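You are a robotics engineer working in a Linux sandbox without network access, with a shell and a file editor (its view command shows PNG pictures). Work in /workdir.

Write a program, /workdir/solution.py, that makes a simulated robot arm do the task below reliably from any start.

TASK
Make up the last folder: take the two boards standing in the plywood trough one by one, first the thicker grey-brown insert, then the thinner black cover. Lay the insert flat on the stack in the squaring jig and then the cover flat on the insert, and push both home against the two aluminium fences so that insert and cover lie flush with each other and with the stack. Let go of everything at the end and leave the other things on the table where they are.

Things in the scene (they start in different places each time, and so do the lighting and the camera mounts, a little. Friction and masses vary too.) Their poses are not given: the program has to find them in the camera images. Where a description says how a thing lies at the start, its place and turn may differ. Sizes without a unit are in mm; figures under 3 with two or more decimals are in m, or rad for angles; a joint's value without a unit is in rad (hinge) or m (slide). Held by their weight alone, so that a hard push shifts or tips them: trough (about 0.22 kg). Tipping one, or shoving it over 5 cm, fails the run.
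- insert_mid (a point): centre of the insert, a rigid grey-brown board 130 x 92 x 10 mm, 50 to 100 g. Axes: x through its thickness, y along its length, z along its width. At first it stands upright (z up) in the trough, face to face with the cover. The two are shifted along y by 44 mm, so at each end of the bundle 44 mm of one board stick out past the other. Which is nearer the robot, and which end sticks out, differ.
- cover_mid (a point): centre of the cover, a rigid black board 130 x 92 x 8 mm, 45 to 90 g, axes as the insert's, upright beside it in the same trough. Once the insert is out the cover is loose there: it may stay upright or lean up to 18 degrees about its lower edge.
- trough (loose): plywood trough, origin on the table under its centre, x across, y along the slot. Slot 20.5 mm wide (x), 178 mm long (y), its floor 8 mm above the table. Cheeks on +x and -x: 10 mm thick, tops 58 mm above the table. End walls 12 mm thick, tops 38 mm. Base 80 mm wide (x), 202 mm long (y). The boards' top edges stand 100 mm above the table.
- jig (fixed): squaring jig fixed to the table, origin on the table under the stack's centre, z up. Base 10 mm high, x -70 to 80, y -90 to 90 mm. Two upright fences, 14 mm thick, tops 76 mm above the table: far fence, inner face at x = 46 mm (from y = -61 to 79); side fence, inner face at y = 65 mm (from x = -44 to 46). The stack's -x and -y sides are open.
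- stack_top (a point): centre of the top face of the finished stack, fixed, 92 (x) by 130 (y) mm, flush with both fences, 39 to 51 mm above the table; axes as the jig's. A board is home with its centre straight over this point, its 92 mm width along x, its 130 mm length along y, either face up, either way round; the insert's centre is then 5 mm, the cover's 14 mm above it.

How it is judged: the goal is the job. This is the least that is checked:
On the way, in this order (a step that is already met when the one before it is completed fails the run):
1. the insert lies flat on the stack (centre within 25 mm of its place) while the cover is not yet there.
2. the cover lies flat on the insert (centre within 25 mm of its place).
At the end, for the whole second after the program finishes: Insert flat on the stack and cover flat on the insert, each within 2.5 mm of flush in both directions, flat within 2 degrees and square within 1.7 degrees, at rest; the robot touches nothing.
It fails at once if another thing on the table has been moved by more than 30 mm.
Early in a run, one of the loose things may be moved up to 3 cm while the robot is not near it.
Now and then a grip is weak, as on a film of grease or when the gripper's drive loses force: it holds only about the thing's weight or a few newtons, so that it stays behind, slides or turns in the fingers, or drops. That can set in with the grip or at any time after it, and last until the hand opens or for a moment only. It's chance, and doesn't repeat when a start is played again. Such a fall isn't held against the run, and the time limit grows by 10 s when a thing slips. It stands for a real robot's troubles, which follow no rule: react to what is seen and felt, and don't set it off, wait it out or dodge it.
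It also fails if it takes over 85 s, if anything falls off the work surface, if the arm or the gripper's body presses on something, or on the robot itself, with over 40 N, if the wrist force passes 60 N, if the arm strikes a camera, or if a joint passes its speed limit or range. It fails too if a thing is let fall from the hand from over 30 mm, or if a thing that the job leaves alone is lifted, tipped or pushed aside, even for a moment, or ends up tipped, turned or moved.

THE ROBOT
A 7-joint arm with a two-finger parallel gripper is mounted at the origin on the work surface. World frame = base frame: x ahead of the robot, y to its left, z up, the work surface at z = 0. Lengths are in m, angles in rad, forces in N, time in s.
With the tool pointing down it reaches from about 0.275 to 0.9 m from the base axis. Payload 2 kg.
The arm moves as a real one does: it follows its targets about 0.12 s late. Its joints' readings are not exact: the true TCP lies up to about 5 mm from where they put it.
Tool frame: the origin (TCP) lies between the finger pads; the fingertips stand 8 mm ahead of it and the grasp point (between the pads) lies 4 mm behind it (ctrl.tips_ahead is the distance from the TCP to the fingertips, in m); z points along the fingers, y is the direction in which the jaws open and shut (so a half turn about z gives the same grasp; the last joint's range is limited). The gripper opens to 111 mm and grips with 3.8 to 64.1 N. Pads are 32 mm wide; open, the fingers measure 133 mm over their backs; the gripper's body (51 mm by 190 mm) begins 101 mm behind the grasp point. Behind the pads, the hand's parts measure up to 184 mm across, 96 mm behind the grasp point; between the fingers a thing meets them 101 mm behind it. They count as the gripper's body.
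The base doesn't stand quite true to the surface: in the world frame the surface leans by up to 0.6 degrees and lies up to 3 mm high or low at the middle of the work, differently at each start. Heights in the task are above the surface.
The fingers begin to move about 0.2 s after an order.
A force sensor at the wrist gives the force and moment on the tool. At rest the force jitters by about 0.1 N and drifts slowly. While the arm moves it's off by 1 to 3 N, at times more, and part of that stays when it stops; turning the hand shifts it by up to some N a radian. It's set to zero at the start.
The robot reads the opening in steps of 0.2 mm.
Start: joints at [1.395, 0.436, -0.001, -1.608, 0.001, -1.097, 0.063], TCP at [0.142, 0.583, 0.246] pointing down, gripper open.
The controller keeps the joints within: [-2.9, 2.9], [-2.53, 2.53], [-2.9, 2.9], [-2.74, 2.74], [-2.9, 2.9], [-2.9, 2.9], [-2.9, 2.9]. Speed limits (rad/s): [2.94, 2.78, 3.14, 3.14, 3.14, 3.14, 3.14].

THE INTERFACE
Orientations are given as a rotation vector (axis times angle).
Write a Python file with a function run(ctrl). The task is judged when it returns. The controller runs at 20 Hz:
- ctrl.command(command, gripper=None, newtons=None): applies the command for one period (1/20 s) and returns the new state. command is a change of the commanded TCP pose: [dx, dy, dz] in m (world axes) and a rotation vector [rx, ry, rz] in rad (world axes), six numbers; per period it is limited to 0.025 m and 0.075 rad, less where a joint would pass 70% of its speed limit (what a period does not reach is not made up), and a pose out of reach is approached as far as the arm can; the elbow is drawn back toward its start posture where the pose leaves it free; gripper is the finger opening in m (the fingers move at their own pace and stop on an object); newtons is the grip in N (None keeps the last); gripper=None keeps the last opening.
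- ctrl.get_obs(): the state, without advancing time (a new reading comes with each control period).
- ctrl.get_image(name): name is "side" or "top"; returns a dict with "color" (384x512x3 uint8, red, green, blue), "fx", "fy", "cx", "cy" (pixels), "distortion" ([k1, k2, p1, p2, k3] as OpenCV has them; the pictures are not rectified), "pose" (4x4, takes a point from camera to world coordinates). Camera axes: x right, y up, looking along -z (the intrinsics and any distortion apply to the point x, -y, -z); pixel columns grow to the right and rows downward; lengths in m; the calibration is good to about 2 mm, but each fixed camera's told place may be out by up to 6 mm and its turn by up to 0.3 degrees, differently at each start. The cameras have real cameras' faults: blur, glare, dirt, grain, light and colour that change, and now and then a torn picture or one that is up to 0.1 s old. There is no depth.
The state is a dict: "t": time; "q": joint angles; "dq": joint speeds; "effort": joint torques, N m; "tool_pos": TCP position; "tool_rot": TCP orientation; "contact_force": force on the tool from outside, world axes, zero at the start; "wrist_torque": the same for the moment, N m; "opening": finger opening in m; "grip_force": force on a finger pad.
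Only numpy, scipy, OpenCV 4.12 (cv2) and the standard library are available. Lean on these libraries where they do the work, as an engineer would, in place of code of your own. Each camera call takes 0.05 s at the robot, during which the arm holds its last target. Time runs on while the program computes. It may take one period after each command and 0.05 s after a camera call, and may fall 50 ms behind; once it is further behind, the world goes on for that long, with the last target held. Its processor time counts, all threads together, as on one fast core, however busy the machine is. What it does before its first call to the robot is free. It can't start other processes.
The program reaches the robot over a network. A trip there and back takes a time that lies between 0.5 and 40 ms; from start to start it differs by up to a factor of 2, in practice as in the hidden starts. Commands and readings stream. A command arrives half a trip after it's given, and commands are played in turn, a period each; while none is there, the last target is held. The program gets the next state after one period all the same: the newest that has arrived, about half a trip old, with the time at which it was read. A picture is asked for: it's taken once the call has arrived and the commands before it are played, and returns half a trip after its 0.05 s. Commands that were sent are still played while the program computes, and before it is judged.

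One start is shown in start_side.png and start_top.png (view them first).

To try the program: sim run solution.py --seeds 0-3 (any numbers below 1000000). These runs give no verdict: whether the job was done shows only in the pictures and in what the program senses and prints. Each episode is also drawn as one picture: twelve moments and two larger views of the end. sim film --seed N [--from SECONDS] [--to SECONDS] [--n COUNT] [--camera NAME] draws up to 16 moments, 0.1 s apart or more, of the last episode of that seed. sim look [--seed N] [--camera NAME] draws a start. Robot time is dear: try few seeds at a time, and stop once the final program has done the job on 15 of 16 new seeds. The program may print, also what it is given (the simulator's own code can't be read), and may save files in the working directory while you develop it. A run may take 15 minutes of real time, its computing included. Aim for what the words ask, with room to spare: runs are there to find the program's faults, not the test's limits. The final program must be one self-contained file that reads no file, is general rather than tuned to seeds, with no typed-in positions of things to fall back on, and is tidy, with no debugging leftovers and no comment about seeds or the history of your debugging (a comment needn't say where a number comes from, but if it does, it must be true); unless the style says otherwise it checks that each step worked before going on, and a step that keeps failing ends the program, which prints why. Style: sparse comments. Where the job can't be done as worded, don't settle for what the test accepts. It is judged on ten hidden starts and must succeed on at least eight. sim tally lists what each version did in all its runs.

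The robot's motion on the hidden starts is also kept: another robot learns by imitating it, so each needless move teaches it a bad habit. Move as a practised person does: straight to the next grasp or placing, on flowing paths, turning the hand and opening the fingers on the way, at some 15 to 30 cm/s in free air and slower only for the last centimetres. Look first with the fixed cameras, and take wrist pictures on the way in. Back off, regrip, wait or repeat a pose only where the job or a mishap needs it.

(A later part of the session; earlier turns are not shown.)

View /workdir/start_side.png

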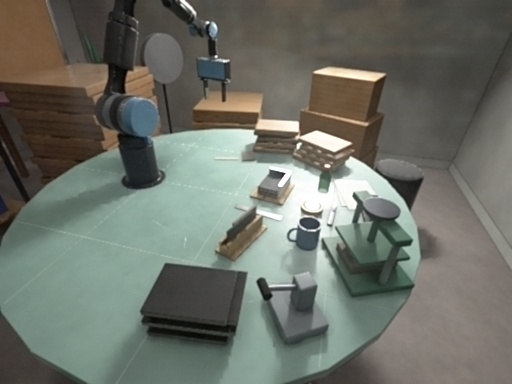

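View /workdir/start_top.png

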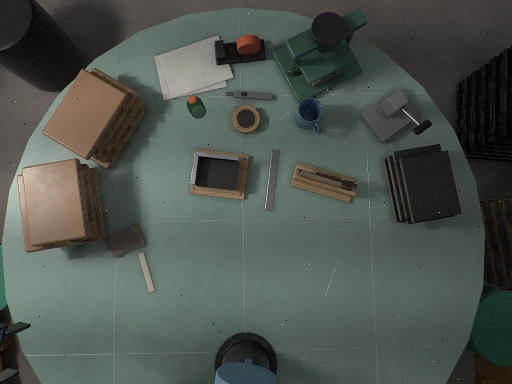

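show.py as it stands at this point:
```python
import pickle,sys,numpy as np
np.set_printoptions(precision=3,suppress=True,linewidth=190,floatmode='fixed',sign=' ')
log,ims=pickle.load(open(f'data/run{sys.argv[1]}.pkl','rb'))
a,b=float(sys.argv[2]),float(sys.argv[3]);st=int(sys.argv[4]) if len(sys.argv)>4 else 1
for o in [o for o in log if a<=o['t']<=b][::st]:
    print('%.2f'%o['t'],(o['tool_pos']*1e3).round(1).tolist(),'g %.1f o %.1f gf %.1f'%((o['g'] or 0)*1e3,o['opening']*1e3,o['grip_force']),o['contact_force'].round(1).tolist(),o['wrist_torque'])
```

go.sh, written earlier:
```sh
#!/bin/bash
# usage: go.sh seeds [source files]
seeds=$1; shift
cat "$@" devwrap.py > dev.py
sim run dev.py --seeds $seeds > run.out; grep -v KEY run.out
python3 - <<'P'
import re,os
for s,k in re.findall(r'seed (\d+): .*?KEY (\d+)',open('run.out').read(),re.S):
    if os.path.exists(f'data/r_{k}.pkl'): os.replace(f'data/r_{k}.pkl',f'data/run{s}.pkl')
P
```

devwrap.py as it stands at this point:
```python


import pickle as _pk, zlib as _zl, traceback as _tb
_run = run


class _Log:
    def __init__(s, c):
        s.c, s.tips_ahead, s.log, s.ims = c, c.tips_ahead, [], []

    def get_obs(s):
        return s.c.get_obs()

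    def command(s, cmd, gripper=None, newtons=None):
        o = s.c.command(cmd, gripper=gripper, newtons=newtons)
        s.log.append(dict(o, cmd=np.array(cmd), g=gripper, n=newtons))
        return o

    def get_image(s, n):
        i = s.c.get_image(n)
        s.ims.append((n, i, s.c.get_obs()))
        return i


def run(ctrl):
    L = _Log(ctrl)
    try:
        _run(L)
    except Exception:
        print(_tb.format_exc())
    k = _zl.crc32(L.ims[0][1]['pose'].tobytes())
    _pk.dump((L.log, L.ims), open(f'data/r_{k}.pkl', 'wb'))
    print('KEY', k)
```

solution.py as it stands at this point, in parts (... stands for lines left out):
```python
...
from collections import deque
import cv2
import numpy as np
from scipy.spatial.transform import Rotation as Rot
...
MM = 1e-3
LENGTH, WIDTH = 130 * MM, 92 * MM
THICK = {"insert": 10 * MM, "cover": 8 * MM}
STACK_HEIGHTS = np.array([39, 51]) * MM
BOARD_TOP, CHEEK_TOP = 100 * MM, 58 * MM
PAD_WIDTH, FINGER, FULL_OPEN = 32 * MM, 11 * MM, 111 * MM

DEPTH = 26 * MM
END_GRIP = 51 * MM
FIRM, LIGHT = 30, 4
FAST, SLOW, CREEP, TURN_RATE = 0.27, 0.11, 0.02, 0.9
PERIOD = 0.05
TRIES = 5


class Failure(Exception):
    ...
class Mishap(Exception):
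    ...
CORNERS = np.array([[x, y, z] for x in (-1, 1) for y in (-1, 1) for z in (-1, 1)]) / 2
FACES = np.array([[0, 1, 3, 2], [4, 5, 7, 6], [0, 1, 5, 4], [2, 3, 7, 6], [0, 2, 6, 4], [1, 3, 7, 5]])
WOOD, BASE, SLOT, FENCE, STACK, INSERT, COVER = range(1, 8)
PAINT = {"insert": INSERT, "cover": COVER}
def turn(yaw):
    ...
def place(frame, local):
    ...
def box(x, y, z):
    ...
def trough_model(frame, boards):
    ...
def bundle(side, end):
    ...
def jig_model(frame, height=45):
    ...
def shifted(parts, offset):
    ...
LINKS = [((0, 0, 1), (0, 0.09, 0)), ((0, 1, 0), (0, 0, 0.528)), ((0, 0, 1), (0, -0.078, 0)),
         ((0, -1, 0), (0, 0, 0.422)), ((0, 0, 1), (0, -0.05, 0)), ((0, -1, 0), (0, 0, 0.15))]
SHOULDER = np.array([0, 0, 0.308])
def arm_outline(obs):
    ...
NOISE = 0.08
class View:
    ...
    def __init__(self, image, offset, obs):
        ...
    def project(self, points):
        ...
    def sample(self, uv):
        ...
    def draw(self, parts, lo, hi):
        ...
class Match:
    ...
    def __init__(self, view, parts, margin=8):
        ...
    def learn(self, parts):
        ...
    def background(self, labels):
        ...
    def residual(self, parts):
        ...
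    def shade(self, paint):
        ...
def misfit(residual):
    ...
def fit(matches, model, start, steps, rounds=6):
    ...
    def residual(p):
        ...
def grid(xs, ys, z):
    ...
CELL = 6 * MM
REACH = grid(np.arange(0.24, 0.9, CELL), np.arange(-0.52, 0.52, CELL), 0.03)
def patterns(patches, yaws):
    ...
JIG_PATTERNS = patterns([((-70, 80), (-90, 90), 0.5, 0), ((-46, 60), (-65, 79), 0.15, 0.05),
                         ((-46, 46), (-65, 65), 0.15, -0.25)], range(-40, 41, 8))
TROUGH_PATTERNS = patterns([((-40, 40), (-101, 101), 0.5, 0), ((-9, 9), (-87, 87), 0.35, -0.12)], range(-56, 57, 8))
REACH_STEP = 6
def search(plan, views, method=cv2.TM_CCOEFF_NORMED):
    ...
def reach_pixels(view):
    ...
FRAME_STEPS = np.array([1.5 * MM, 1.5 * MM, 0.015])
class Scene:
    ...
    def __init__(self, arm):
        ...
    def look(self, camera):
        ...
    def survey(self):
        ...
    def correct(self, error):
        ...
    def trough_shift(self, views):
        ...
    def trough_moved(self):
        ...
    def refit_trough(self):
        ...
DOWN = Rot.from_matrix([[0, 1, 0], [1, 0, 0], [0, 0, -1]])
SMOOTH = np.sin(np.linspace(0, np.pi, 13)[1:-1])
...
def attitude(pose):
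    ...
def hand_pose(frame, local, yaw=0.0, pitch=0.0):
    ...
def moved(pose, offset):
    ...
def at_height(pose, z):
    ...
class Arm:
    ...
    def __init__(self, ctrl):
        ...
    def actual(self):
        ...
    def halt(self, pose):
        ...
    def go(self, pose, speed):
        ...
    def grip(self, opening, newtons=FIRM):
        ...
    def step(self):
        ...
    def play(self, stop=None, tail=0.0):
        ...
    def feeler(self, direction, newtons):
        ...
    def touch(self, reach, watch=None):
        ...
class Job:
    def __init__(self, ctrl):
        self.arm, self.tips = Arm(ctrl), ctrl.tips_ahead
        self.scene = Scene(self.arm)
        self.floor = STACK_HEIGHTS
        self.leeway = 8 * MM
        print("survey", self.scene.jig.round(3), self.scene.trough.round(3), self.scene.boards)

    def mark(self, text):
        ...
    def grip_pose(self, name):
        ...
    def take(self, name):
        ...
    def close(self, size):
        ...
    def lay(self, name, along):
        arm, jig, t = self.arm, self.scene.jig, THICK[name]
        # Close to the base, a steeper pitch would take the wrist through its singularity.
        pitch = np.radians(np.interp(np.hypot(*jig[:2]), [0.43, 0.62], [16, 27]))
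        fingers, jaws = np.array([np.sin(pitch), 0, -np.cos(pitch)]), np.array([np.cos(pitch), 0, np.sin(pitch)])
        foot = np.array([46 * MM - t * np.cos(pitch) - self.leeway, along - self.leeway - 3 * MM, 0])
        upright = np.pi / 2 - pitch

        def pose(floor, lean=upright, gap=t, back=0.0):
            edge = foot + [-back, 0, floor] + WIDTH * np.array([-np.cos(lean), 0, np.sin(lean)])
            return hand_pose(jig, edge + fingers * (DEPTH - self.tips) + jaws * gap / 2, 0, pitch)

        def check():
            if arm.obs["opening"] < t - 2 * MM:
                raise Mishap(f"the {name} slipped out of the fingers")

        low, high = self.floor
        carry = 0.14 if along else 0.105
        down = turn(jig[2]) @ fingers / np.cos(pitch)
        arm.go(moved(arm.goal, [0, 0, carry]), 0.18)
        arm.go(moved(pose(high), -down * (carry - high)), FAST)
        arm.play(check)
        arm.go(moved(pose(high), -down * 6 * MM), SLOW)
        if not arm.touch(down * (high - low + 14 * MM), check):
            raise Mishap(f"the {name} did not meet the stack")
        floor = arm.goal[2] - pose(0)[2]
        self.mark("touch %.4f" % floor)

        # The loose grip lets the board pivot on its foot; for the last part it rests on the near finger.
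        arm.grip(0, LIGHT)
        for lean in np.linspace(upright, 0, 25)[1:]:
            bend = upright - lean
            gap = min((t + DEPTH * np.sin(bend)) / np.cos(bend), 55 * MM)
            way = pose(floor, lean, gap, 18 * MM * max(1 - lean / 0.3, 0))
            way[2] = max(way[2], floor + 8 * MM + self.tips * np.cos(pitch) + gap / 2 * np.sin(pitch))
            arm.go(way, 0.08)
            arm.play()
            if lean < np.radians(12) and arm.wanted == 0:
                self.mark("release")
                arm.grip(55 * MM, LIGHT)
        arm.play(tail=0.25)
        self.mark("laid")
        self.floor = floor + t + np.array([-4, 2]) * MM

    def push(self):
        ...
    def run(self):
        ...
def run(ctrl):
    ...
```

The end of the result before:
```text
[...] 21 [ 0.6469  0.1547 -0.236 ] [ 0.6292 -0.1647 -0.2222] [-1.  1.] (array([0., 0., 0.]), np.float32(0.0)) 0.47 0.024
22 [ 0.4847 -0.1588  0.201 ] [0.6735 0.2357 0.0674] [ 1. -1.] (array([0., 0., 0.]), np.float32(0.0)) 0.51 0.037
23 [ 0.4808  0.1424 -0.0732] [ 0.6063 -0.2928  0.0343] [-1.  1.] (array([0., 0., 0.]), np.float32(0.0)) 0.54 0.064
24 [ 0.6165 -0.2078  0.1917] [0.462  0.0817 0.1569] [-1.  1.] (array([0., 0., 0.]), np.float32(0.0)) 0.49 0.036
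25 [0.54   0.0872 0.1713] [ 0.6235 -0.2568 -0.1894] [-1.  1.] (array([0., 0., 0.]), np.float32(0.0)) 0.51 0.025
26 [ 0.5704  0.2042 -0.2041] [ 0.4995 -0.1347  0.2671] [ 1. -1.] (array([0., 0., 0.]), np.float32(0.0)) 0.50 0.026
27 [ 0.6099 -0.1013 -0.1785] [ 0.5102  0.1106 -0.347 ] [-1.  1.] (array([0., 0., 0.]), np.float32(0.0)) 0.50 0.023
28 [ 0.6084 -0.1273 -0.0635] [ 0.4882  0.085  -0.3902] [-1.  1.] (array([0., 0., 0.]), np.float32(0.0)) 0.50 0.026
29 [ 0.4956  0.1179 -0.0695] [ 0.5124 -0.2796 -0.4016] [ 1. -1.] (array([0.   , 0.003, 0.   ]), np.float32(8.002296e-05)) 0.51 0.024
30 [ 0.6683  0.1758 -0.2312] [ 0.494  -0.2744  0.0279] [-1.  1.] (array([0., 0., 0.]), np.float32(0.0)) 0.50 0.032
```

```bash
cd /workdir; ./go.sh 11-13 solution.py
```

```text
seed 11: ran (31.8 s, 0.47 s of it while the program computed)
  peaks (forces smoothed over 0.04 s; joint_speed as a share of its limit): {'wrist_N': 19.8, 'joint_speed': 0.38}
  printed:
    survey [ 0.42   0.124 -0.216] [ 0.631 -0.143 -0.214] {'insert': (0.0045000000000000005, -0.022), 'cover': (-0.0055, 0.022)}
    shift [0.    0.003 0.   ] 0.008623391
    6.00 closed open 0.0100 gf 30.0 [-0.7 -0.   0.2]
    10.05 touch 0.0436 open 0.0100 gf 30.0 [-1.5 -1.1  6.4]
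    11.15 release open 0.0291 gf 5.8 [-1.   0.8  3.4]
    11.55 laid open 0.0480 gf 0.0 [-0.3 -0.1 -0. ]
    14.90 axis 7.0 open 0.0780 gf 1.6 [-3.2  1.9  2. ]
    16.05 axis 2.3 open 0.0780 gf 2.2 [-0.3 -3.8  0.8]
    shift [-0.006  0.003  0.   ] 0.2554907
    refit [ 0.63248274 -0.13958601 -0.21369558] [ 0.63102819 -0.14008498 -0.17453374]
    20.91 closed open 0.0080 gf 30.0 [-0.3  0.1  1.1]
    23.86 touch 0.0543 open 0.0080 gf 30.0 [-2.6 -0.9  8.2]
    24.91 release open 0.0277 gf 6.1 [-1.2 -0.2  4.5]
    25.31 laid open 0.0466 gf 0.0 [-0.5 -0.9  0.3]
    28.21 axis 0.0 open 0.0780 gf 2.2 [-4.4  2.6  3. ]
    29.06 axis 0.1 open 0.0780 gf 3.6 [-0.1 -7.4  2.1]
seed 12: ran (31.46 s, 0.43 s of it while the program computed)
  peaks (forces smoothed over 0.04 s; joint_speed as a share of its limit): {'wrist_N': 15.23, 'joint_speed': 0.22}
  printed:
    survey [ 0.565 -0.119 -0.233] [ 0.615  0.281 -0.02 ] {'insert': (-0.0045000000000000005, 0.022), 'cover': (0.0055, -0.022)}
    shift [0. 0. 0.] 0.0
    4.46 closed open 0.0100 gf 29.9 [-0.8 -0.1  4.3]
    8.86 touch 0.0436 open 0.0100 gf 29.9 [-2.9  0.9  5.5]
    9.91 release open 0.0249 gf 5.5 [-1.2 -0.1  2.9]
    10.36 laid open 0.0496 gf 0.0 [-0.4  0.2  0.2]
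    13.96 axis 8.6 open 0.0780 gf 2.5 [-5.3  1.1  4.2]
    14.81 axis -3.8 open 0.0780 gf 2.7 [-1.1 -5.1 -1.5]
    shift [-0.009  0.006  0.   ] 0.32266137
    refit [ 0.61666205  0.27520226 -0.01988441] [ 0.61554517  0.27509578 -0.02144548]
    20.02 closed open 0.0080 gf 30.0 [-0.5  0.2 -0.2]
    23.42 touch 0.0534 open 0.0080 gf 30.0 [-4.6  1.5 14.3]
    24.47 release open 0.0235 gf 16.3 [-5.3  2.2 12.7]
    24.92 laid open 0.0482 gf 0.0 [-0.5  0.2 -0.2]
    27.87 axis -0.1 open 0.0780 gf 2.1 [-5.   1.   1.9]
    28.72 axis -0.0 open 0.0780 gf 2.8 [-1.3 -5.3 -2.2]
seed 13: ran (8.64 s, 0.4 s of it while the program computed)
  peaks (forces smoothed over 0.04 s; joint_speed as a share of its limit): {'wrist_N': 3.78, 'joint_speed': 0.19}
  printed:
    survey [ 0.69  -0.084 -0.299] [ 0.594  0.222 -0.031] {'insert': (-0.0045000000000000005, 0.022), 'cover': (0.0055, -0.022)}
    shift [0. 0. 0.] 0.0
    4.55 closed open 0.0100 gf 29.9 [ 0.2 -0.1  3.4]
    5.10 the insert slipped out of the fingers open 0.0058 gf 0.0 [ 0.2 -0.6 -0.6]
seed 11 drawn, picture: /workdir/pics/film_36_11.png
seed 12 drawn, picture: /workdir/pics/film_36_12.png
seed 13 drawn, picture: /workdir/pics/film_36_13.png
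3 run
```

```bash
cd /workdir; python3 show.py 13 4.3 5.3; echo; python3 show.py 12 23.2 25.3;echo; python3 show.py 11 9.9 11.9; echo; python3 show.py 12 12.2 15.2 2
```

View /workdir/pics/film_36_12.png

```text
4.30 [592.0, 296.0, 82.4] g 2.0 o 31.0 gf 0.0 [0.2, -0.0, 0.3] [-0.016 -0.001  0.004]
4.35 [592.0, 296.0, 82.3] g 0.0 o 25.3 gf 0.0 [0.3, -0.0, 0.2] [-0.012 -0.002  0.003]
4.40 [591.9, 296.0, 82.3] g 0.0 o 19.3 gf 0.0 [0.3, -0.1, 0.1] [-0.013 -0.008  0.011]
4.45 [592.0, 296.0, 82.2] g 0.0 o 13.3 gf 0.3 [0.6, -0.0, 1.3] [-0.002 -0.122 -0.003]
4.50 [592.2, 296.0, 82.2] g 0.0 o 10.0 gf 29.9 [0.0, 0.1, 2.3] [ 0.153  0.019  0.001]
4.55 [592.2, 296.0, 82.2] g 0.0 o 10.0 gf 29.9 [0.2, -0.1, 3.4] [-0.096  0.012  0.010]
4.60 [592.3, 296.0, 82.2] g 0.0 o 10.0 gf 29.9 [-0.1, 0.1, 4.3] [-0.118  0.121  0.010]
4.65 [592.3, 296.0, 82.2] g 0.0 o 10.0 gf 29.9 [-0.1, -0.3, 3.5] [-0.114  0.103  0.004]
4.70 [592.2, 296.0, 82.2] g 0.0 o 10.0 gf 16.9 [0.6, -0.0, -0.5] [-0.032 -0.106  0.048]
4.75 [592.0, 296.0, 82.5] g 0.0 o 10.0 gf 6.0 [0.7, 0.1, -0.8] [-0.017 -0.186  0.090]
4.80 [591.5, 295.8, 83.4] g 0.0 o 10.0 gf 5.2 [1.2, 0.3, -0.7] [ 0.005 -0.288  0.096]
4.85 [590.9, 295.4, 85.2] g 0.0 o 10.0 gf 5.2 [1.0, 0.5, -1.1] [-0.019 -0.225  0.091]
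4.90 [590.5, 295.2, 88.3] g 0.0 o 10.0 gf 5.1 [1.2, -0.2, -1.5] [-0.023 -0.232  0.080]
4.95 [590.6, 295.2, 92.8] g 0.0 o 10.0 gf 5.1 [0.6, -0.2, -1.3] [-0.022 -0.164  0.070]
5.00 [590.7, 295.4, 98.6] g 0.0 o 10.0 gf 5.1 [0.1, 0.1, -1.0] [-0.015 -0.090  0.044]
5.05 [590.9, 295.5, 105.5] g 0.0 o 10.0 gf 5.1 [0.3, -0.4, -0.8] [-0.016 -0.006  0.015]
5.10 [591.1, 295.7, 113.5] g 0.0 o 5.8 gf 0.0 [0.2, -0.6, -0.6] [-0.006  0.005  0.007]
5.15 [591.4, 295.9, 122.1] g 0.0 o 2.0 gf 0.0 [1.3, 0.3, 0.1] [-0.012 -0.004  0.015]
5.20 [592.1, 296.2, 130.7] g 0.0 o 0.8 gf 0.0 [0.4, 0.6, 1.4] [-0.017  0.016  0.009]
5.25 [593.2, 296.7, 136.7] g 0.0 o 0.4 gf 0.0 [0.0, 0.8, 1.5] [ 0.003 -0.016  0.001]
5.30 [593.6, 296.9, 139.5] g 0.0 o 0.4 gf 0.0 [0.8, 0.7, 1.0] [ 0.002 -0.034  0.009]

23.22 [578.1, -132.4, 125.4] g 0.0 o 8.0 gf 30.0 [-1.0, 0.1, -0.2] [ 0.107  0.502  0.012]
23.27 [578.6, -132.5, 124.7] g 0.0 o 8.0 gf 30.0 [-0.3, 0.3, 0.1] [ 0.124  0.520  0.010]
23.32 [579.0, -132.6, 123.8] g 0.0 o 8.0 gf 30.0 [-0.4, 0.2, 0.1] [ 0.122  0.517  0.013]
23.37 [579.4, -132.8, 122.8] g 0.0 o 8.0 gf 30.0 [-0.3, 0.3, 0.1] [ 0.118  0.519  0.008]
23.42 [580.4, -133.0, 122.1] g 0.0 o 8.0 gf 30.0 [-4.6, 1.5, 14.3] [ 0.345 -0.203  0.026]
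23.47 [581.0, -133.2, 121.5] g 2.0 o 8.0 gf 4.0 [-4.2, 1.3, 6.5] [ 0.222  0.549 -0.049]
23.52 [581.1, -133.3, 120.8] g 0.0 o 8.0 gf 4.0 [-3.5, 0.1, 6.7] [ 0.029  0.353 -0.121]
23.57 [581.2, -133.2, 120.9] g 0.0 o 8.0 gf 4.0 [-0.6, -0.2, 1.8] [ 0.015  0.430 -0.122]
23.62 [580.8, -132.9, 121.2] g 0.0 o 8.0 gf 4.0 [-0.2, 0.2, -0.5] [ 0.116  0.523  0.003]
23.67 [580.6, -132.8, 121.5] g 0.0 o 8.0 gf 4.0 [0.1, 0.2, -0.3] [ 0.107  0.482 -0.000]
23.72 [579.9, -132.6, 121.7] g 0.0 o 8.0 gf 4.0 [-0.1, 0.1, -0.3] [ 0.112  0.484  0.001]
23.77 [578.7, -132.4, 121.3] g 0.0 o 8.0 gf 4.0 [0.3, 0.0, -0.5] [ 0.097  0.485 -0.010]
23.82 [577.2, -132.2, 120.8] g 0.0 o 8.0 gf 4.0 [0.0, -0.0, 2.0] [ 0.092  0.099  0.008]
23.87 [575.9, -131.9, 120.2] g 0.0 o 8.4 gf 4.1 [0.8, 0.2, 2.4] [ 0.018  0.004 -0.014]
23.92 [573.9, -131.5, 119.2] g 0.0 o 8.8 gf 4.2 [0.6, 0.1, 3.1] [ 0.002  0.014 -0.023]
23.97 [571.3, -130.9, 117.7] g 0.0 o 9.8 gf 4.2 [-0.3, -0.1, 4.0] [-0.025 -0.046 -0.011]
24.02 [568.5, -130.2, 116.0] g 0.0 o 10.9 gf 4.4 [-0.7, 0.0, 3.9] [-0.024 -0.064 -0.003]
24.07 [565.6, -129.7, 114.2] g 0.0 o 11.9 gf 4.6 [-0.5, 1.4, 4.8] [ 0.154 -0.072  0.069]
24.12 [562.8, -129.3, 112.3] g 0.0 o 13.1 gf 4.8 [-1.1, 1.0, 5.3] [ 0.187 -0.052  0.100]
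24.17 [560.1, -129.0, 109.9] g 0.0 o 14.5 gf 5.0 [-1.4, 0.9, 5.2] [ 0.092 -0.032  0.067]
24.22 [557.6, -128.3, 107.1] g 0.0 o 16.1 gf 5.3 [-1.9, 0.1, 5.9] [-0.078  0.053 -0.024]
24.27 [555.2, -127.5, 104.0] g 0.0 o 17.7 gf 5.4 [-1.7, -0.2, 5.3] [-0.036  0.087 -0.029]
24.32 [553.1, -126.7, 100.9] g 0.0 o 19.3 gf 5.5 [-1.8, -0.2, 5.0] [-0.008  0.118 -0.016]
24.37 [551.3, -126.1, 97.6] g 0.0 o 20.9 gf 5.6 [-1.2, 0.0, 4.0] [ 0.005  0.116 -0.009]
24.42 [549.7, -125.6, 94.3] g 0.0 o 22.1 gf 7.6 [-2.7, 0.6, 5.9] [ 0.087  0.114  0.025]
24.47 [548.4, -125.2, 91.1] g 0.0 o 23.5 gf 16.3 [-5.3, 2.2, 12.7] [ 0.181 -0.273  0.073]
24.52 [547.5, -125.1, 88.4] g 29.5 o 24.7 gf 20.3 [-6.4, 3.3, 15.8] [ 0.307 -0.385  0.139]
24.57 [545.6, -124.8, 85.4] g 35.5 o 26.3 gf 6.4 [-2.1, 0.7, 4.9] [ 0.117  0.188  0.021]
24.62 [544.2, -124.5, 82.8] g 41.5 o 27.1 gf 6.1 [-1.8, 0.7, 4.3] [ 0.135  0.224  0.022]
24.67 [543.2, -124.3, 81.0] g 47.5 o 27.7 gf 5.7 [-0.8, 0.5, 3.4] [ 0.097  0.150  0.018]
24.72 [542.0, -124.1, 79.7] g 53.5 o 28.7 gf 0.1 [-0.2, -0.2, 0.5] [ 0.121  0.511 -0.006]
24.77 [540.4, -123.7, 78.8] g 55.0 o 31.8 gf 0.1 [-0.3, 0.4, 0.3] [ 0.115  0.509 -0.005]
24.82 [538.7, -123.5, 78.1] g 55.0 o 36.8 gf 0.1 [-0.6, 0.4, -0.0] [ 0.125  0.515 -0.001]
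24.87 [537.0, -123.3, 78.0] g 55.0 o 42.4 gf 0.0 [-0.7, 0.3, 0.1] [ 0.104  0.476  0.005]
24.92 [535.4, -123.1, 78.4] g 55.0 o 48.2 gf 0.0 [-0.5, 0.2, -0.2] [ 0.094  0.472  0.001]
24.97 [534.0, -122.6, 79.1] g 55.0 o 52.3 gf 0.0 [-0.2, 0.7, -0.3] [ 0.090  0.460 -0.010]
25.02 [532.9, -122.1, 79.9] g 55.0 o 54.1 gf 0.0 [-0.2, -0.0, -0.0] [ 0.110  0.469  0.015]
25.07 [531.9, -121.5, 80.6] g 55.0 o 54.7 gf 0.0 [-0.9, -0.1, -0.3] [ 0.099  0.461  0.006]
25.12 [531.1, -121.0, 81.2] g 55.0 o 54.9 gf 0.0 [-0.7, 0.3, -0.2] [ 0.113  0.487  0.010]
25.17 [530.7, -120.8, 82.2] g 55.0 o 54.9 gf 0.0 [-0.3, 0.7, -0.4] [ 0.112  0.454  0.007]
25.22 [529.8, -120.9, 83.3] g 55.0 o 54.9 gf 0.0 [-0.8, 0.2, -0.4] [ 0.115  0.469  0.017]
25.27 [528.6, -121.2, 84.5] g 55.0 o 54.9 gf 0.0 [-0.8, 0.5, -0.4] [ 0.115  0.498  0.010]

9.90 [420.5, 60.8, 119.0] g 0.0 o 10.0 gf 30.0 [-0.7, -0.4, -0.1] [ 0.046  0.366  0.002]
9.95 [420.8, 60.7, 117.9] g 0.0 o 10.0 gf 30.0 [-0.8, -0.3, 0.1] [ 0.044  0.360  0.004]
10.00 [421.0, 60.6, 116.9] g 0.0 o 10.0 gf 30.0 [-0.4, 0.2, -0.5] [ 0.039  0.364  0.006]
10.05 [421.6, 60.6, 116.0] g 0.0 o 10.0 gf 30.0 [-1.5, -1.1, 6.4] [ 0.227 -0.020 -0.038]
10.10 [422.4, 60.6, 115.3] g 4.0 o 10.0 gf 4.0 [-0.9, -0.8, 7.9] [-0.279  0.007 -0.090]
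10.15 [422.6, 60.4, 114.7] g 0.0 o 10.0 gf 4.0 [-1.1, -0.6, 7.3] [-0.150  0.021 -0.056]
10.20 [422.4, 60.5, 114.8] g 0.0 o 10.0 gf 4.0 [0.5, -0.4, 1.3] [ 0.013  0.162 -0.011]
10.25 [421.7, 60.6, 115.2] g 0.0 o 10.0 gf 4.0 [0.1, -0.2, -0.1] [ 0.049  0.352  0.003]
10.30 [421.1, 60.9, 115.5] g 0.0 o 10.0 gf 4.0 [0.2, -0.3, -0.1] [ 0.054  0.363  0.003]
10.35 [420.5, 61.1, 115.8] g 0.0 o 10.0 gf 4.0 [0.5, 0.1, -0.3] [ 0.045  0.328  0.000]
10.40 [419.5, 61.3, 115.9] g 0.0 o 10.0 gf 4.0 [0.4, -0.1, -0.3] [ 0.034  0.327 -0.002]
10.45 [418.0, 61.7, 115.7] g 0.0 o 10.0 gf 4.0 [0.3, 0.2, -0.3] [ 0.036  0.328  0.006]
10.50 [415.7, 62.2, 115.0] g 0.0 o 10.0 gf 4.0 [0.7, 0.1, -0.4] [ 0.035  0.329 -0.004]
10.55 [413.3, 62.8, 114.0] g 0.0 o 10.3 gf 4.0 [-0.7, -0.8, 7.4] [-0.218  0.003 -0.067]
10.60 [410.5, 63.4, 112.6] g 0.0 o 11.1 gf 4.1 [-0.9, -1.1, 7.9] [-0.200  0.029 -0.062]
10.65 [407.3, 64.1, 110.9] g 0.0 o 12.3 gf 4.3 [-2.0, -0.7, 8.9] [-0.199  0.049 -0.065]
10.70 [404.0, 65.0, 108.8] g 0.0 o 13.7 gf 4.5 [-1.2, -0.5, 7.4] [-0.111  0.032 -0.045]
10.75 [400.7, 65.8, 106.5] g 0.0 o 15.3 gf 4.7 [-1.3, -0.5, 6.7] [-0.079  0.034 -0.019]
10.80 [397.5, 66.7, 104.0] g 0.0 o 17.1 gf 5.0 [-1.5, -0.3, 6.3] [-0.086  0.026 -0.030]
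10.85 [394.6, 67.5, 101.2] g 0.0 o 18.7 gf 5.3 [-1.6, -0.8, 6.3] [-0.086 -0.005 -0.027]
10.90 [391.9, 68.2, 98.3] g 0.0 o 20.5 gf 5.7 [-1.6, 0.1, 6.3] [-0.089 -0.057 -0.030]
10.95 [389.5, 68.8, 95.2] g 0.0 o 22.5 gf 5.9 [-1.0, -0.3, 6.4] [-0.020 -0.047  0.002]
11.00 [387.4, 69.4, 92.0] g 0.0 o 24.3 gf 5.9 [-1.0, 0.4, 5.6] [ 0.008 -0.019  0.016]
11.05 [385.5, 69.9, 88.6] g 0.0 o 25.9 gf 12.6 [-2.4, -0.5, 10.8] [-0.141 -0.390 -0.022]
11.10 [384.1, 70.3, 85.2] g 0.0 o 27.7 gf 5.9 [-0.9, 0.2, 4.0] [ 0.030 -0.019  0.025]
11.15 [382.6, 70.4, 81.7] g 0.0 o 29.1 gf 5.8 [-1.0, 0.8, 3.4] [ 0.059  0.029  0.029]
11.20 [381.1, 70.4, 78.3] g 35.1 o 30.0 gf 5.7 [-0.7, 0.2, 3.1] [ 0.086  0.049  0.032]
11.25 [379.8, 70.4, 75.2] g 41.1 o 30.8 gf 5.6 [-0.5, -0.2, 2.6] [ 0.097  0.043  0.045]
11.30 [378.4, 70.3, 72.6] g 47.1 o 31.4 gf 5.3 [0.3, 0.5, 2.2] [ 0.120 -0.001  0.068]
11.35 [376.9, 70.3, 70.5] g 53.1 o 31.8 gf 5.0 [0.7, 0.3, 2.0] [ 0.064 -0.070  0.032]
11.40 [374.8, 70.3, 69.0] g 55.0 o 33.4 gf 0.1 [-0.1, -0.5, -0.5] [ 0.061  0.326 -0.005]
11.45 [372.1, 70.3, 68.0] g 55.0 o 37.0 gf 0.0 [-0.2, -0.4, -0.1] [ 0.061  0.320 -0.003]
11.50 [369.7, 70.8, 67.5] g 55.0 o 42.2 gf 0.0 [-0.1, -0.1, -0.1] [ 0.064  0.316 -0.011]
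11.55 [367.2, 71.6, 67.4] g 55.0 o 48.0 gf 0.0 [-0.3, -0.1, -0.0] [ 0.073  0.305 -0.003]
11.60 [364.9, 72.4, 67.4] g 55.0 o 52.3 gf 0.0 [-0.1, -0.0, -0.1] [ 0.067  0.324 -0.005]
11.65 [362.6, 73.1, 67.4] g 55.0 o 54.1 gf 0.0 [0.0, -0.3, 0.2] [ 0.072  0.327 -0.001]
11.70 [360.8, 73.8, 67.4] g 55.0 o 54.7 gf 0.0 [-0.2, -0.1, -0.2] [ 0.067  0.347  0.002]
11.75 [359.7, 74.4, 67.8] g 55.0 o 54.9 gf 0.0 [0.1, -0.2, 0.1] [ 0.083  0.329  0.005]
11.80 [358.8, 74.6, 68.6] g 55.0 o 54.9 gf 0.0 [0.4, 0.2, 0.2] [ 0.101  0.292  0.012]
11.85 [357.6, 74.2, 69.7] g 55.0 o 54.9 gf 0.0 [-0.7, -0.3, -0.0] [ 0.072  0.355  0.004]
11.90 [356.9, 73.7, 71.6] g 55.0 o 54.9 gf 0.0 [-0.4, -0.2, -0.2] [ 0.057  0.344 -0.010]

12.21 [490.3, -172.2, 69.2] g 78.0 o 78.0 gf 0.0 [-1.2, 0.0, 0.4] [-0.016  0.017  0.018]
12.31 [490.8, -171.6, 60.4] g 78.0 o 78.0 gf 0.0 [0.1, 0.3, 0.4] [-0.014 -0.016  0.005]
12.41 [490.1, -170.6, 50.8] g 78.0 o 78.0 gf 0.0 [-1.0, 0.6, -0.3] [-0.013 -0.022  0.019]
12.51 [489.7, -170.7, 43.0] g 78.0 o 78.0 gf 0.0 [-0.4, 0.6, 0.0] [-0.000 -0.003  0.010]
12.61 [490.6, -171.4, 38.4] g 78.0 o 78.0 gf 0.0 [-0.3, 0.5, 0.4] [-0.043 -0.041  0.023]
12.71 [492.2, -172.2, 36.4] g 78.0 o 78.0 gf 0.0 [-1.2, 0.8, -0.3] [-0.001  0.018  0.020]
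12.81 [497.2, -173.7, 36.5] g 78.0 o 78.0 gf 0.0 [-0.8, 0.6, 0.4] [-0.033 -0.013  0.020]
12.91 [502.3, -174.8, 36.9] g 78.0 o 78.0 gf 0.0 [-0.3, 0.8, 0.6] [-0.030 -0.032  0.018]
13.01 [506.7, -175.8, 36.8] g 78.0 o 78.0 gf 0.0 [-0.3, 0.4, 0.3] [-0.026 -0.028  0.022]
13.11 [509.9, -176.6, 36.4] g 78.0 o 78.0 gf 0.0 [-0.3, 0.6, 0.2] [-0.018 -0.033  0.025]
13.21 [512.4, -177.3, 36.3] g 78.0 o 78.0 gf 0.0 [-0.5, 0.2, 0.2] [-0.014 -0.036  0.018]
13.31 [514.4, -177.8, 36.4] g 78.0 o 78.0 gf 0.0 [-0.5, 0.5, -0.1] [-0.018 -0.016  0.026]
13.41 [516.4, -178.2, 36.5] g 78.0 o 78.0 gf 0.2 [-0.6, 0.8, 0.4] [-0.021  0.055  0.034]
13.51 [518.2, -178.6, 36.5] g 78.0 o 78.0 gf 0.1 [-0.6, 0.2, 0.3] [-0.010  0.021  0.031]
13.61 [520.2, -179.1, 36.5] g 78.0 o 78.0 gf 0.1 [-0.3, 0.4, 0.4] [ 0.007  0.040  0.020]
13.71 [522.2, -179.6, 36.4] g 78.0 o 78.0 gf 0.1 [-1.2, -0.1, 0.6] [ 0.003  0.033  0.038]
13.81 [524.1, -180.1, 36.4] g 78.0 o 78.0 gf 0.2 [-0.8, 0.4, 0.7] [-0.032  0.072  0.033]
13.91 [525.1, -180.3, 36.3] g 78.0 o 78.0 gf 1.4 [-3.7, 0.4, 2.4] [ 0.105  0.653  0.138]
14.01 [525.3, -180.4, 36.1] g 78.0 o 78.0 gf 3.4 [-7.0, 1.5, 6.1] [ 0.516  1.489  0.298]
14.11 [525.1, -180.3, 35.6] g 78.0 o 78.0 gf 0.9 [-1.8, 0.6, 2.4] [ 0.138  0.388  0.084]
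14.21 [524.8, -179.6, 35.8] g 78.0 o 78.0 gf 0.0 [-0.1, 0.1, 0.1] [-0.024 -0.004  0.016]
14.31 [525.3, -178.0, 36.5] g 78.0 o 78.0 gf 0.0 [-0.6, 0.0, 0.3] [-0.049 -0.016  0.016]
14.41 [525.8, -175.1, 36.6] g 78.0 o 78.0 gf 0.0 [-0.3, -0.2, 0.3] [-0.021 -0.003  0.014]
14.51 [526.6, -170.5, 36.5] g 78.0 o 78.0 gf 0.0 [-0.7, 0.4, 0.1] [-0.007 -0.020  0.019]
14.61 [527.6, -165.9, 36.6] g 78.0 o 78.0 gf 0.1 [-0.4, 0.2, 0.5] [-0.046 -0.006  0.006]
14.71 [528.4, -162.1, 36.6] g 78.0 o 78.0 gf 0.1 [-0.0, 0.3, -0.1] [-0.033 -0.005  0.005]
14.81 [528.8, -160.4, 36.7] g 78.0 o 78.0 gf 2.7 [-1.1, -5.1, -1.5] [-1.132  0.301 -0.185]
14.91 [528.8, -160.3, 36.7] g 78.0 o 78.0 gf 3.7 [-1.2, -6.9, -3.4] [-1.536  0.292 -0.233]
15.01 [528.7, -160.8, 36.9] g 78.0 o 78.0 gf 0.3 [-0.6, -0.7, -0.6] [-0.120  0.058 -0.015]
15.11 [528.2, -161.3, 37.2] g 78.0 o 78.0 gf 0.0 [-0.2, 0.1, 0.1] [ 0.006 -0.029  0.014]
```

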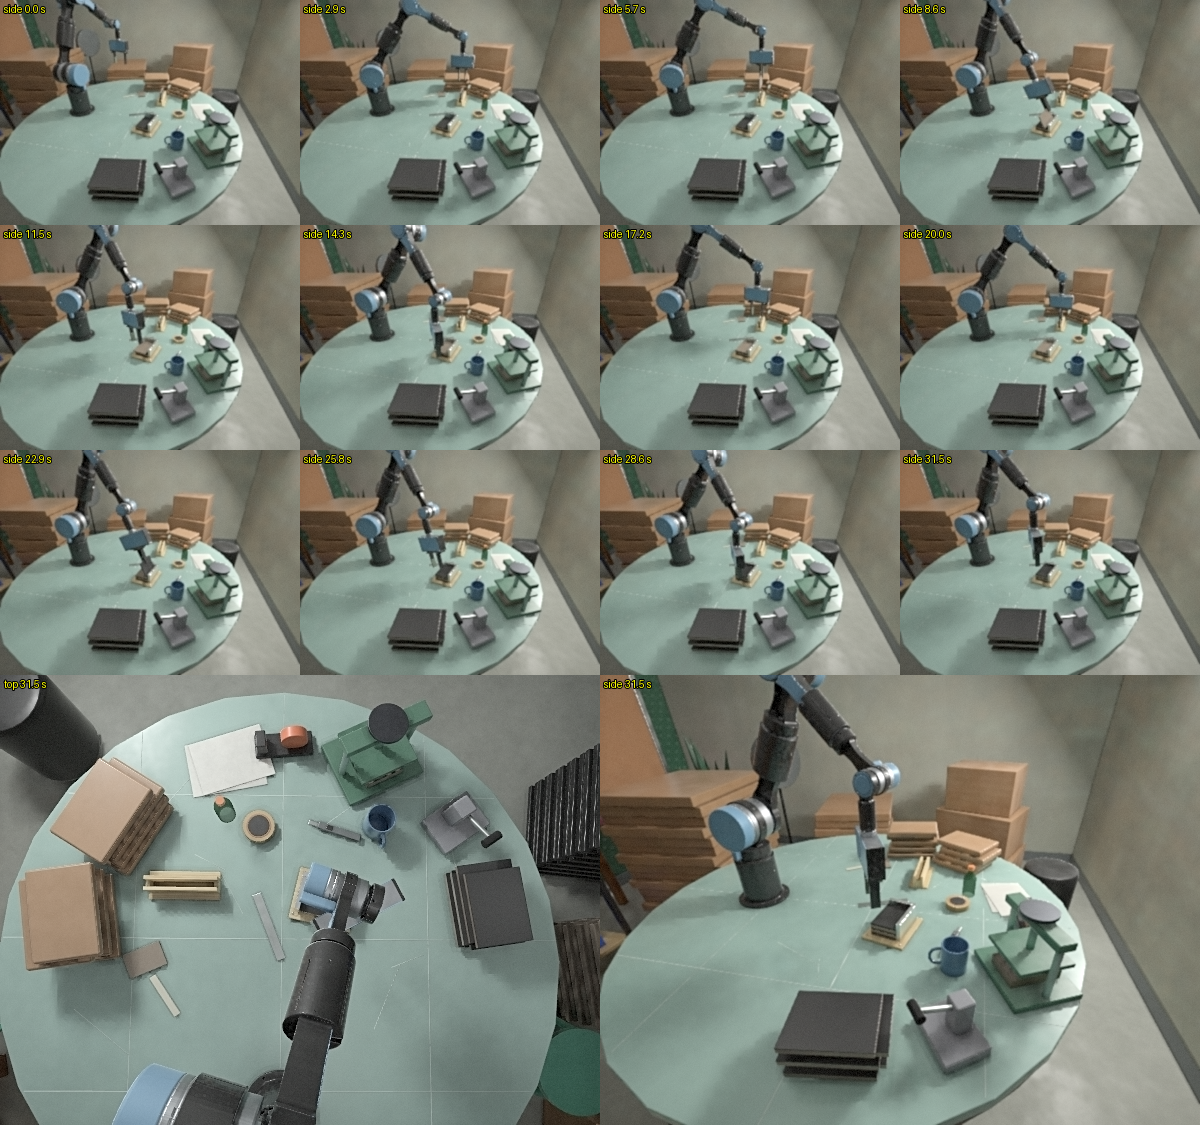

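```bash
cd /workdir; python3 - <<'E'
s=open('solution.py').read()
a=s.index("        def pose(floor, lean");b=s.index("        def check():")
s=s[:a]+'''        def pose(floor, lean=upright, gap=t, depth=DEPTH, back=0.0):
            edge = foot + [-back, 0, floor] + WIDTH * np.array([-np.cos(lean), 0, np.sin(lean)])
            return hand_pose(jig, edge + fingers * (depth - self.tips) + jaws * gap / 2, 0, pitch)

'''+s[b:]
a=s.index("        # The loose grip lets");b=s.index("        self.floor = floor + t")
s=s[:a]+'''        # The board pivots on its foot, first about the far fingertip, then resting on the near pad.
        leans = np.linspace(upright, 0, 31)[1:]
        bends = upright - np.maximum(leans, LET_GO)
        opened = np.clip((LET_GO - leans) / 0.3, 0, 1)
        gaps = (1 - opened) * (DEPTH * np.sin(bends) + t * np.cos(bends)) + opened * 55 * MM
        depths = (1 - opened) * (DEPTH * np.cos(bends) - t * np.sin(bends)) + opened * 20 * MM
        for lean, gap, depth in zip(leans, gaps, depths):
            way = pose(floor, lean, gap, depth, 16 * MM * max(1 - lean / 0.3, 0))
            way[2] = max(way[2], floor + 7 * MM + self.tips * np.cos(pitch) + gap / 2 * np.sin(pitch))
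            arm.go(way, FAST)
        arm.grip(0, LIGHT)
        for k in range(-3, len(leans)):
            if k >= 0 and opened[k]:
                if arm.wanted == 0:
                    self.mark("release")
                arm.wanted = arm.opening = gaps[k]
            arm.step()
        arm.play(tail=0.1)
        self.mark("laid")
'''+s[b:]
s=s.replace("DEPTH = 26 * MM\n","DEPTH = 28 * MM\nLET_GO = np.radians(33)\n")
s=s.replace("self.leeway = 8 * MM","self.leeway = 10 * MM")
open('solution.py','w').write(s)
w=open('devwrap.py').read()
w=w.replace('''        o = s.c.command(cmd, gripper=gripper, newtons=newtons)
''','''        last = s.log[-1] if s.log else None
        if last and last['grip_force'] > 15 and gripper < 0.005 and not s.held:
            s.held, s.t0, s.w = True, last['t'], last['opening']
            s.grips += 1
        if s.held and gripper > s.w + .005:
            s.held = False
        g = gripper
        if FAULT and s.held:
            n, a, b, d, extra = FAULT
            at = a + (b - a) * (_zl.crc32(s.ims[0][1]['pose'].tobytes()) % 1000) / 1000
            if s.grips == n and 0 <= last['t'] - s.t0 - at < d:
                g = s.w + extra
                if not s.told:
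                    s.told = True
                    print('FAULT at %.2f (+%.2f)' % (last['t'], at))
        o = s.c.command(cmd, gripper=g, newtons=newtons)
''').replace("    def get_obs","    held = told = False\n    grips = 0\n\n    def get_obs")
open('devwrap.py','w').write(w)
g=open('go.sh').read().replace('cat "$@" devwrap.py > dev.py','(cat solution.py; echo; echo "FAULT = ${1:-None}"; cat devwrap.py) > dev.py')
open('go.sh','w').write(g)
E
./go.sh 1-2; ./go.sh 14-21 "(1,0.3,2.6,0.4,0.003)" | grep -v -e survey -e shift -e closed -e drawn
```

```text
seed 1: ran (32.72 s, 0.47 s of it while the program computed)
  peaks (forces smoothed over 0.04 s; joint_speed as a share of its limit): {'wrist_N': 8.52, 'joint_speed': 0.33}
  printed:
    survey [ 0.533  0.133 -0.204] [ 0.473 -0.264 -0.417] {'insert': (-0.0045000000000000005, 0.022), 'cover': (0.0055, -0.022)}
    shift [0. 0. 0.] 0.0
    5.79 closed open 0.0100 gf 29.9 [-0.1  0.1 -0.4]
    9.74 touch 0.0471 open 0.0100 gf 29.9 [-1.3  0.2  3.8]
    10.64 release open 0.0187 gf 5.4 [-1.   0.5  5.5]
    11.49 laid open 0.0549 gf 0.0 [ 0.2 -0.1 -0.1]
    15.14 axis 9.4 open 0.0780 gf 1.7 [-3.6  1.2  2.1]
    15.99 axis -5.5 open 0.0780 gf 2.4 [-0.5 -5.   1.8]
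    shift [-0.006  0.006  0.   ] 0.33455557
    refit [ 0.47238491 -0.26841984 -0.41739978] [ 0.47263261 -0.26814531 -0.39751968]
    21.02 closed open 0.0080 gf 30.0 [ 0.5 -0.5  2.1]
    24.43 touch 0.0576 open 0.0080 gf 30.0 [-1.3 -0.6  4.6]
    25.32 release open 0.0157 gf 5.0 [-0.4 -0.2  6.1]
    26.18 laid open 0.0549 gf 0.0 [ 0.1  0.4 -0.2]
    29.12 axis -0.0 open 0.0780 gf 2.2 [-4.2  2.   2.8]
    29.98 axis -0.0 open 0.0780 gf 2.7 [-0.6 -5.3  2.2]
seed 2: ran (31.91 s, 0.43 s of it while the program computed)
  peaks (forces smoothed over 0.04 s; joint_speed as a share of its limit): {'wrist_N': 23.32, 'joint_speed': 0.42}
  printed:
    survey [ 0.504  0.102 -0.264] [ 0.598 -0.237 -0.272] {'insert': (0.0045000000000000005, -0.022), 'cover': (-0.0055, 0.022)}
    shift [0. 0. 0.] 0.0
    6.36 closed open 0.0100 gf 29.9 [ 0.5 -0.5 -1.1]
    10.06 touch 0.0520 open 0.0100 gf 30.0 [-0.7 -0.5  3. ]
    10.96 release open 0.0123 gf 4.3 [-0.9 -0.8  6.3]
    11.81 laid open 0.0549 gf 0.0 [ 0.4 -0.5  0.5]
    14.96 axis -1.3 open 0.0780 gf 1.8 [-3.4  1.6  1. ]
    16.01 axis -1.2 open 0.0780 gf 2.1 [-0.8 -4.5  1.6]
    shift [0.003 0.    0.   ] 0.025375545
    20.24 closed open 0.0080 gf 30.0 [-0.5  0.  -1. ]
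    23.64 touch 0.0533 open 0.0080 gf 30.1 [-12.9   0.7  20.5]
    24.54 release open 0.0149 gf 4.9 [-0.2 -1.   5.7]
    25.39 laid open 0.0549 gf 0.0 [-0.1 -0.2  0.1]
    28.34 axis -0.0 open 0.0780 gf 1.9 [-3.7  1.3  2.4]
    29.14 axis 0.0 open 0.0780 gf 3.1 [-0.8 -6.8  1.7]
seed 1 drawn, picture: /workdir/pics/film_38_1.png
seed 2 drawn, picture: /workdir/pics/film_38_2.png
2 run
seed 14: ran (10.74 s, 0.4 s of it while the program computed)
  peaks (forces smoothed over 0.04 s; joint_speed as a share of its limit): {'wrist_N': 5.67, 'joint_speed': 0.36}
  printed:
    FAULT at 6.38 (+1.64)
    7.08 the insert slipped out of the fingers open 0.0042 gf 0.0 [-0.4 -0.5 -0.3]
seed 15: ran (10.36 s, 0.33 s of it while the program computed)
  peaks (forces smoothed over 0.04 s; joint_speed as a share of its limit): {'wrist_N': 3.36, 'joint_speed': 0.22}
  printed:
    FAULT at 5.82 (+1.07)
    6.52 the insert slipped out of the fingers open 0.0034 gf 0.0 [0.9 0.2 0. ]
seed 16: ran (9.99 s, 0.38 s of it while the program computed)
  peaks (forces smoothed over 0.04 s; joint_speed as a share of its limit): {'wrist_N': 5.15, 'joint_speed': 0.23}
  printed:
    FAULT at 5.63 (+1.23)
    6.33 the insert slipped out of the fingers open 0.0042 gf 0.0 [ 0.9 -0.2  0.6]
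seed 17: ran (13.42 s, 0.47 s of it while the program computed)
  peaks (forces smoothed over 0.04 s; joint_speed as a share of its limit): {'wrist_N': 2.78, 'joint_speed': 0.32}
  printed:
    refit [ 0.57631143 -0.28177494  0.03017114] [ 0.57696391 -0.28265297  0.04314632]
    FAULT at 8.80 (+1.72)
    9.50 the insert slipped out of the fingers open 0.0042 gf 0.0 [-0.4 -0.   0.2]
seed 18: ran (9.95 s, 0.33 s of it while the program computed)
  peaks (forces smoothed over 0.04 s; joint_speed as a share of its limit): {'wrist_N': 2.19, 'joint_speed': 0.3}
  printed:
    FAULT at 6.34 (+0.37)
    7.04 the insert slipped out of the fingers open 0.0042 gf 0.0 [-0.6 -1.1 -0.2]
seed 19: ran (11.48 s, 0.33 s of it while the program computed)
  peaks (forces smoothed over 0.04 s; joint_speed as a share of its limit): {'wrist_N': 1.53, 'joint_speed': 0.46}
  printed:
    FAULT at 7.23 (+1.72)
    7.93 the insert slipped out of the fingers open 0.0034 gf 0.0 [-0.7  0.4 -0.3]
seed 20: stopped at 7.50 s: the force at the wrist passed 60 N (7.5 s, 0.3 s of it while the program computed)
  peaks (forces smoothed over 0.04 s; joint_speed as a share of its limit): {'wrist_N': 62.11, 'joint_speed': 0.39}
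  printed:
    FAULT at 6.67 (+2.35)
    7.37 the insert slipped out of the fingers open 0.0042 gf 0.0 [-0.3 -0.   0. ]
seed 21: ran (11.77 s, 0.29 s of it while the program computed)
  peaks (forces smoothed over 0.04 s; joint_speed as a share of its limit): {'wrist_N': 1.45, 'joint_speed': 0.34}
  printed:
    FAULT at 7.43 (+1.89)
    8.13 the insert slipped out of the fingers open 0.0034 gf 0.0 [-0.4  1.1  0.1]
8 run
```

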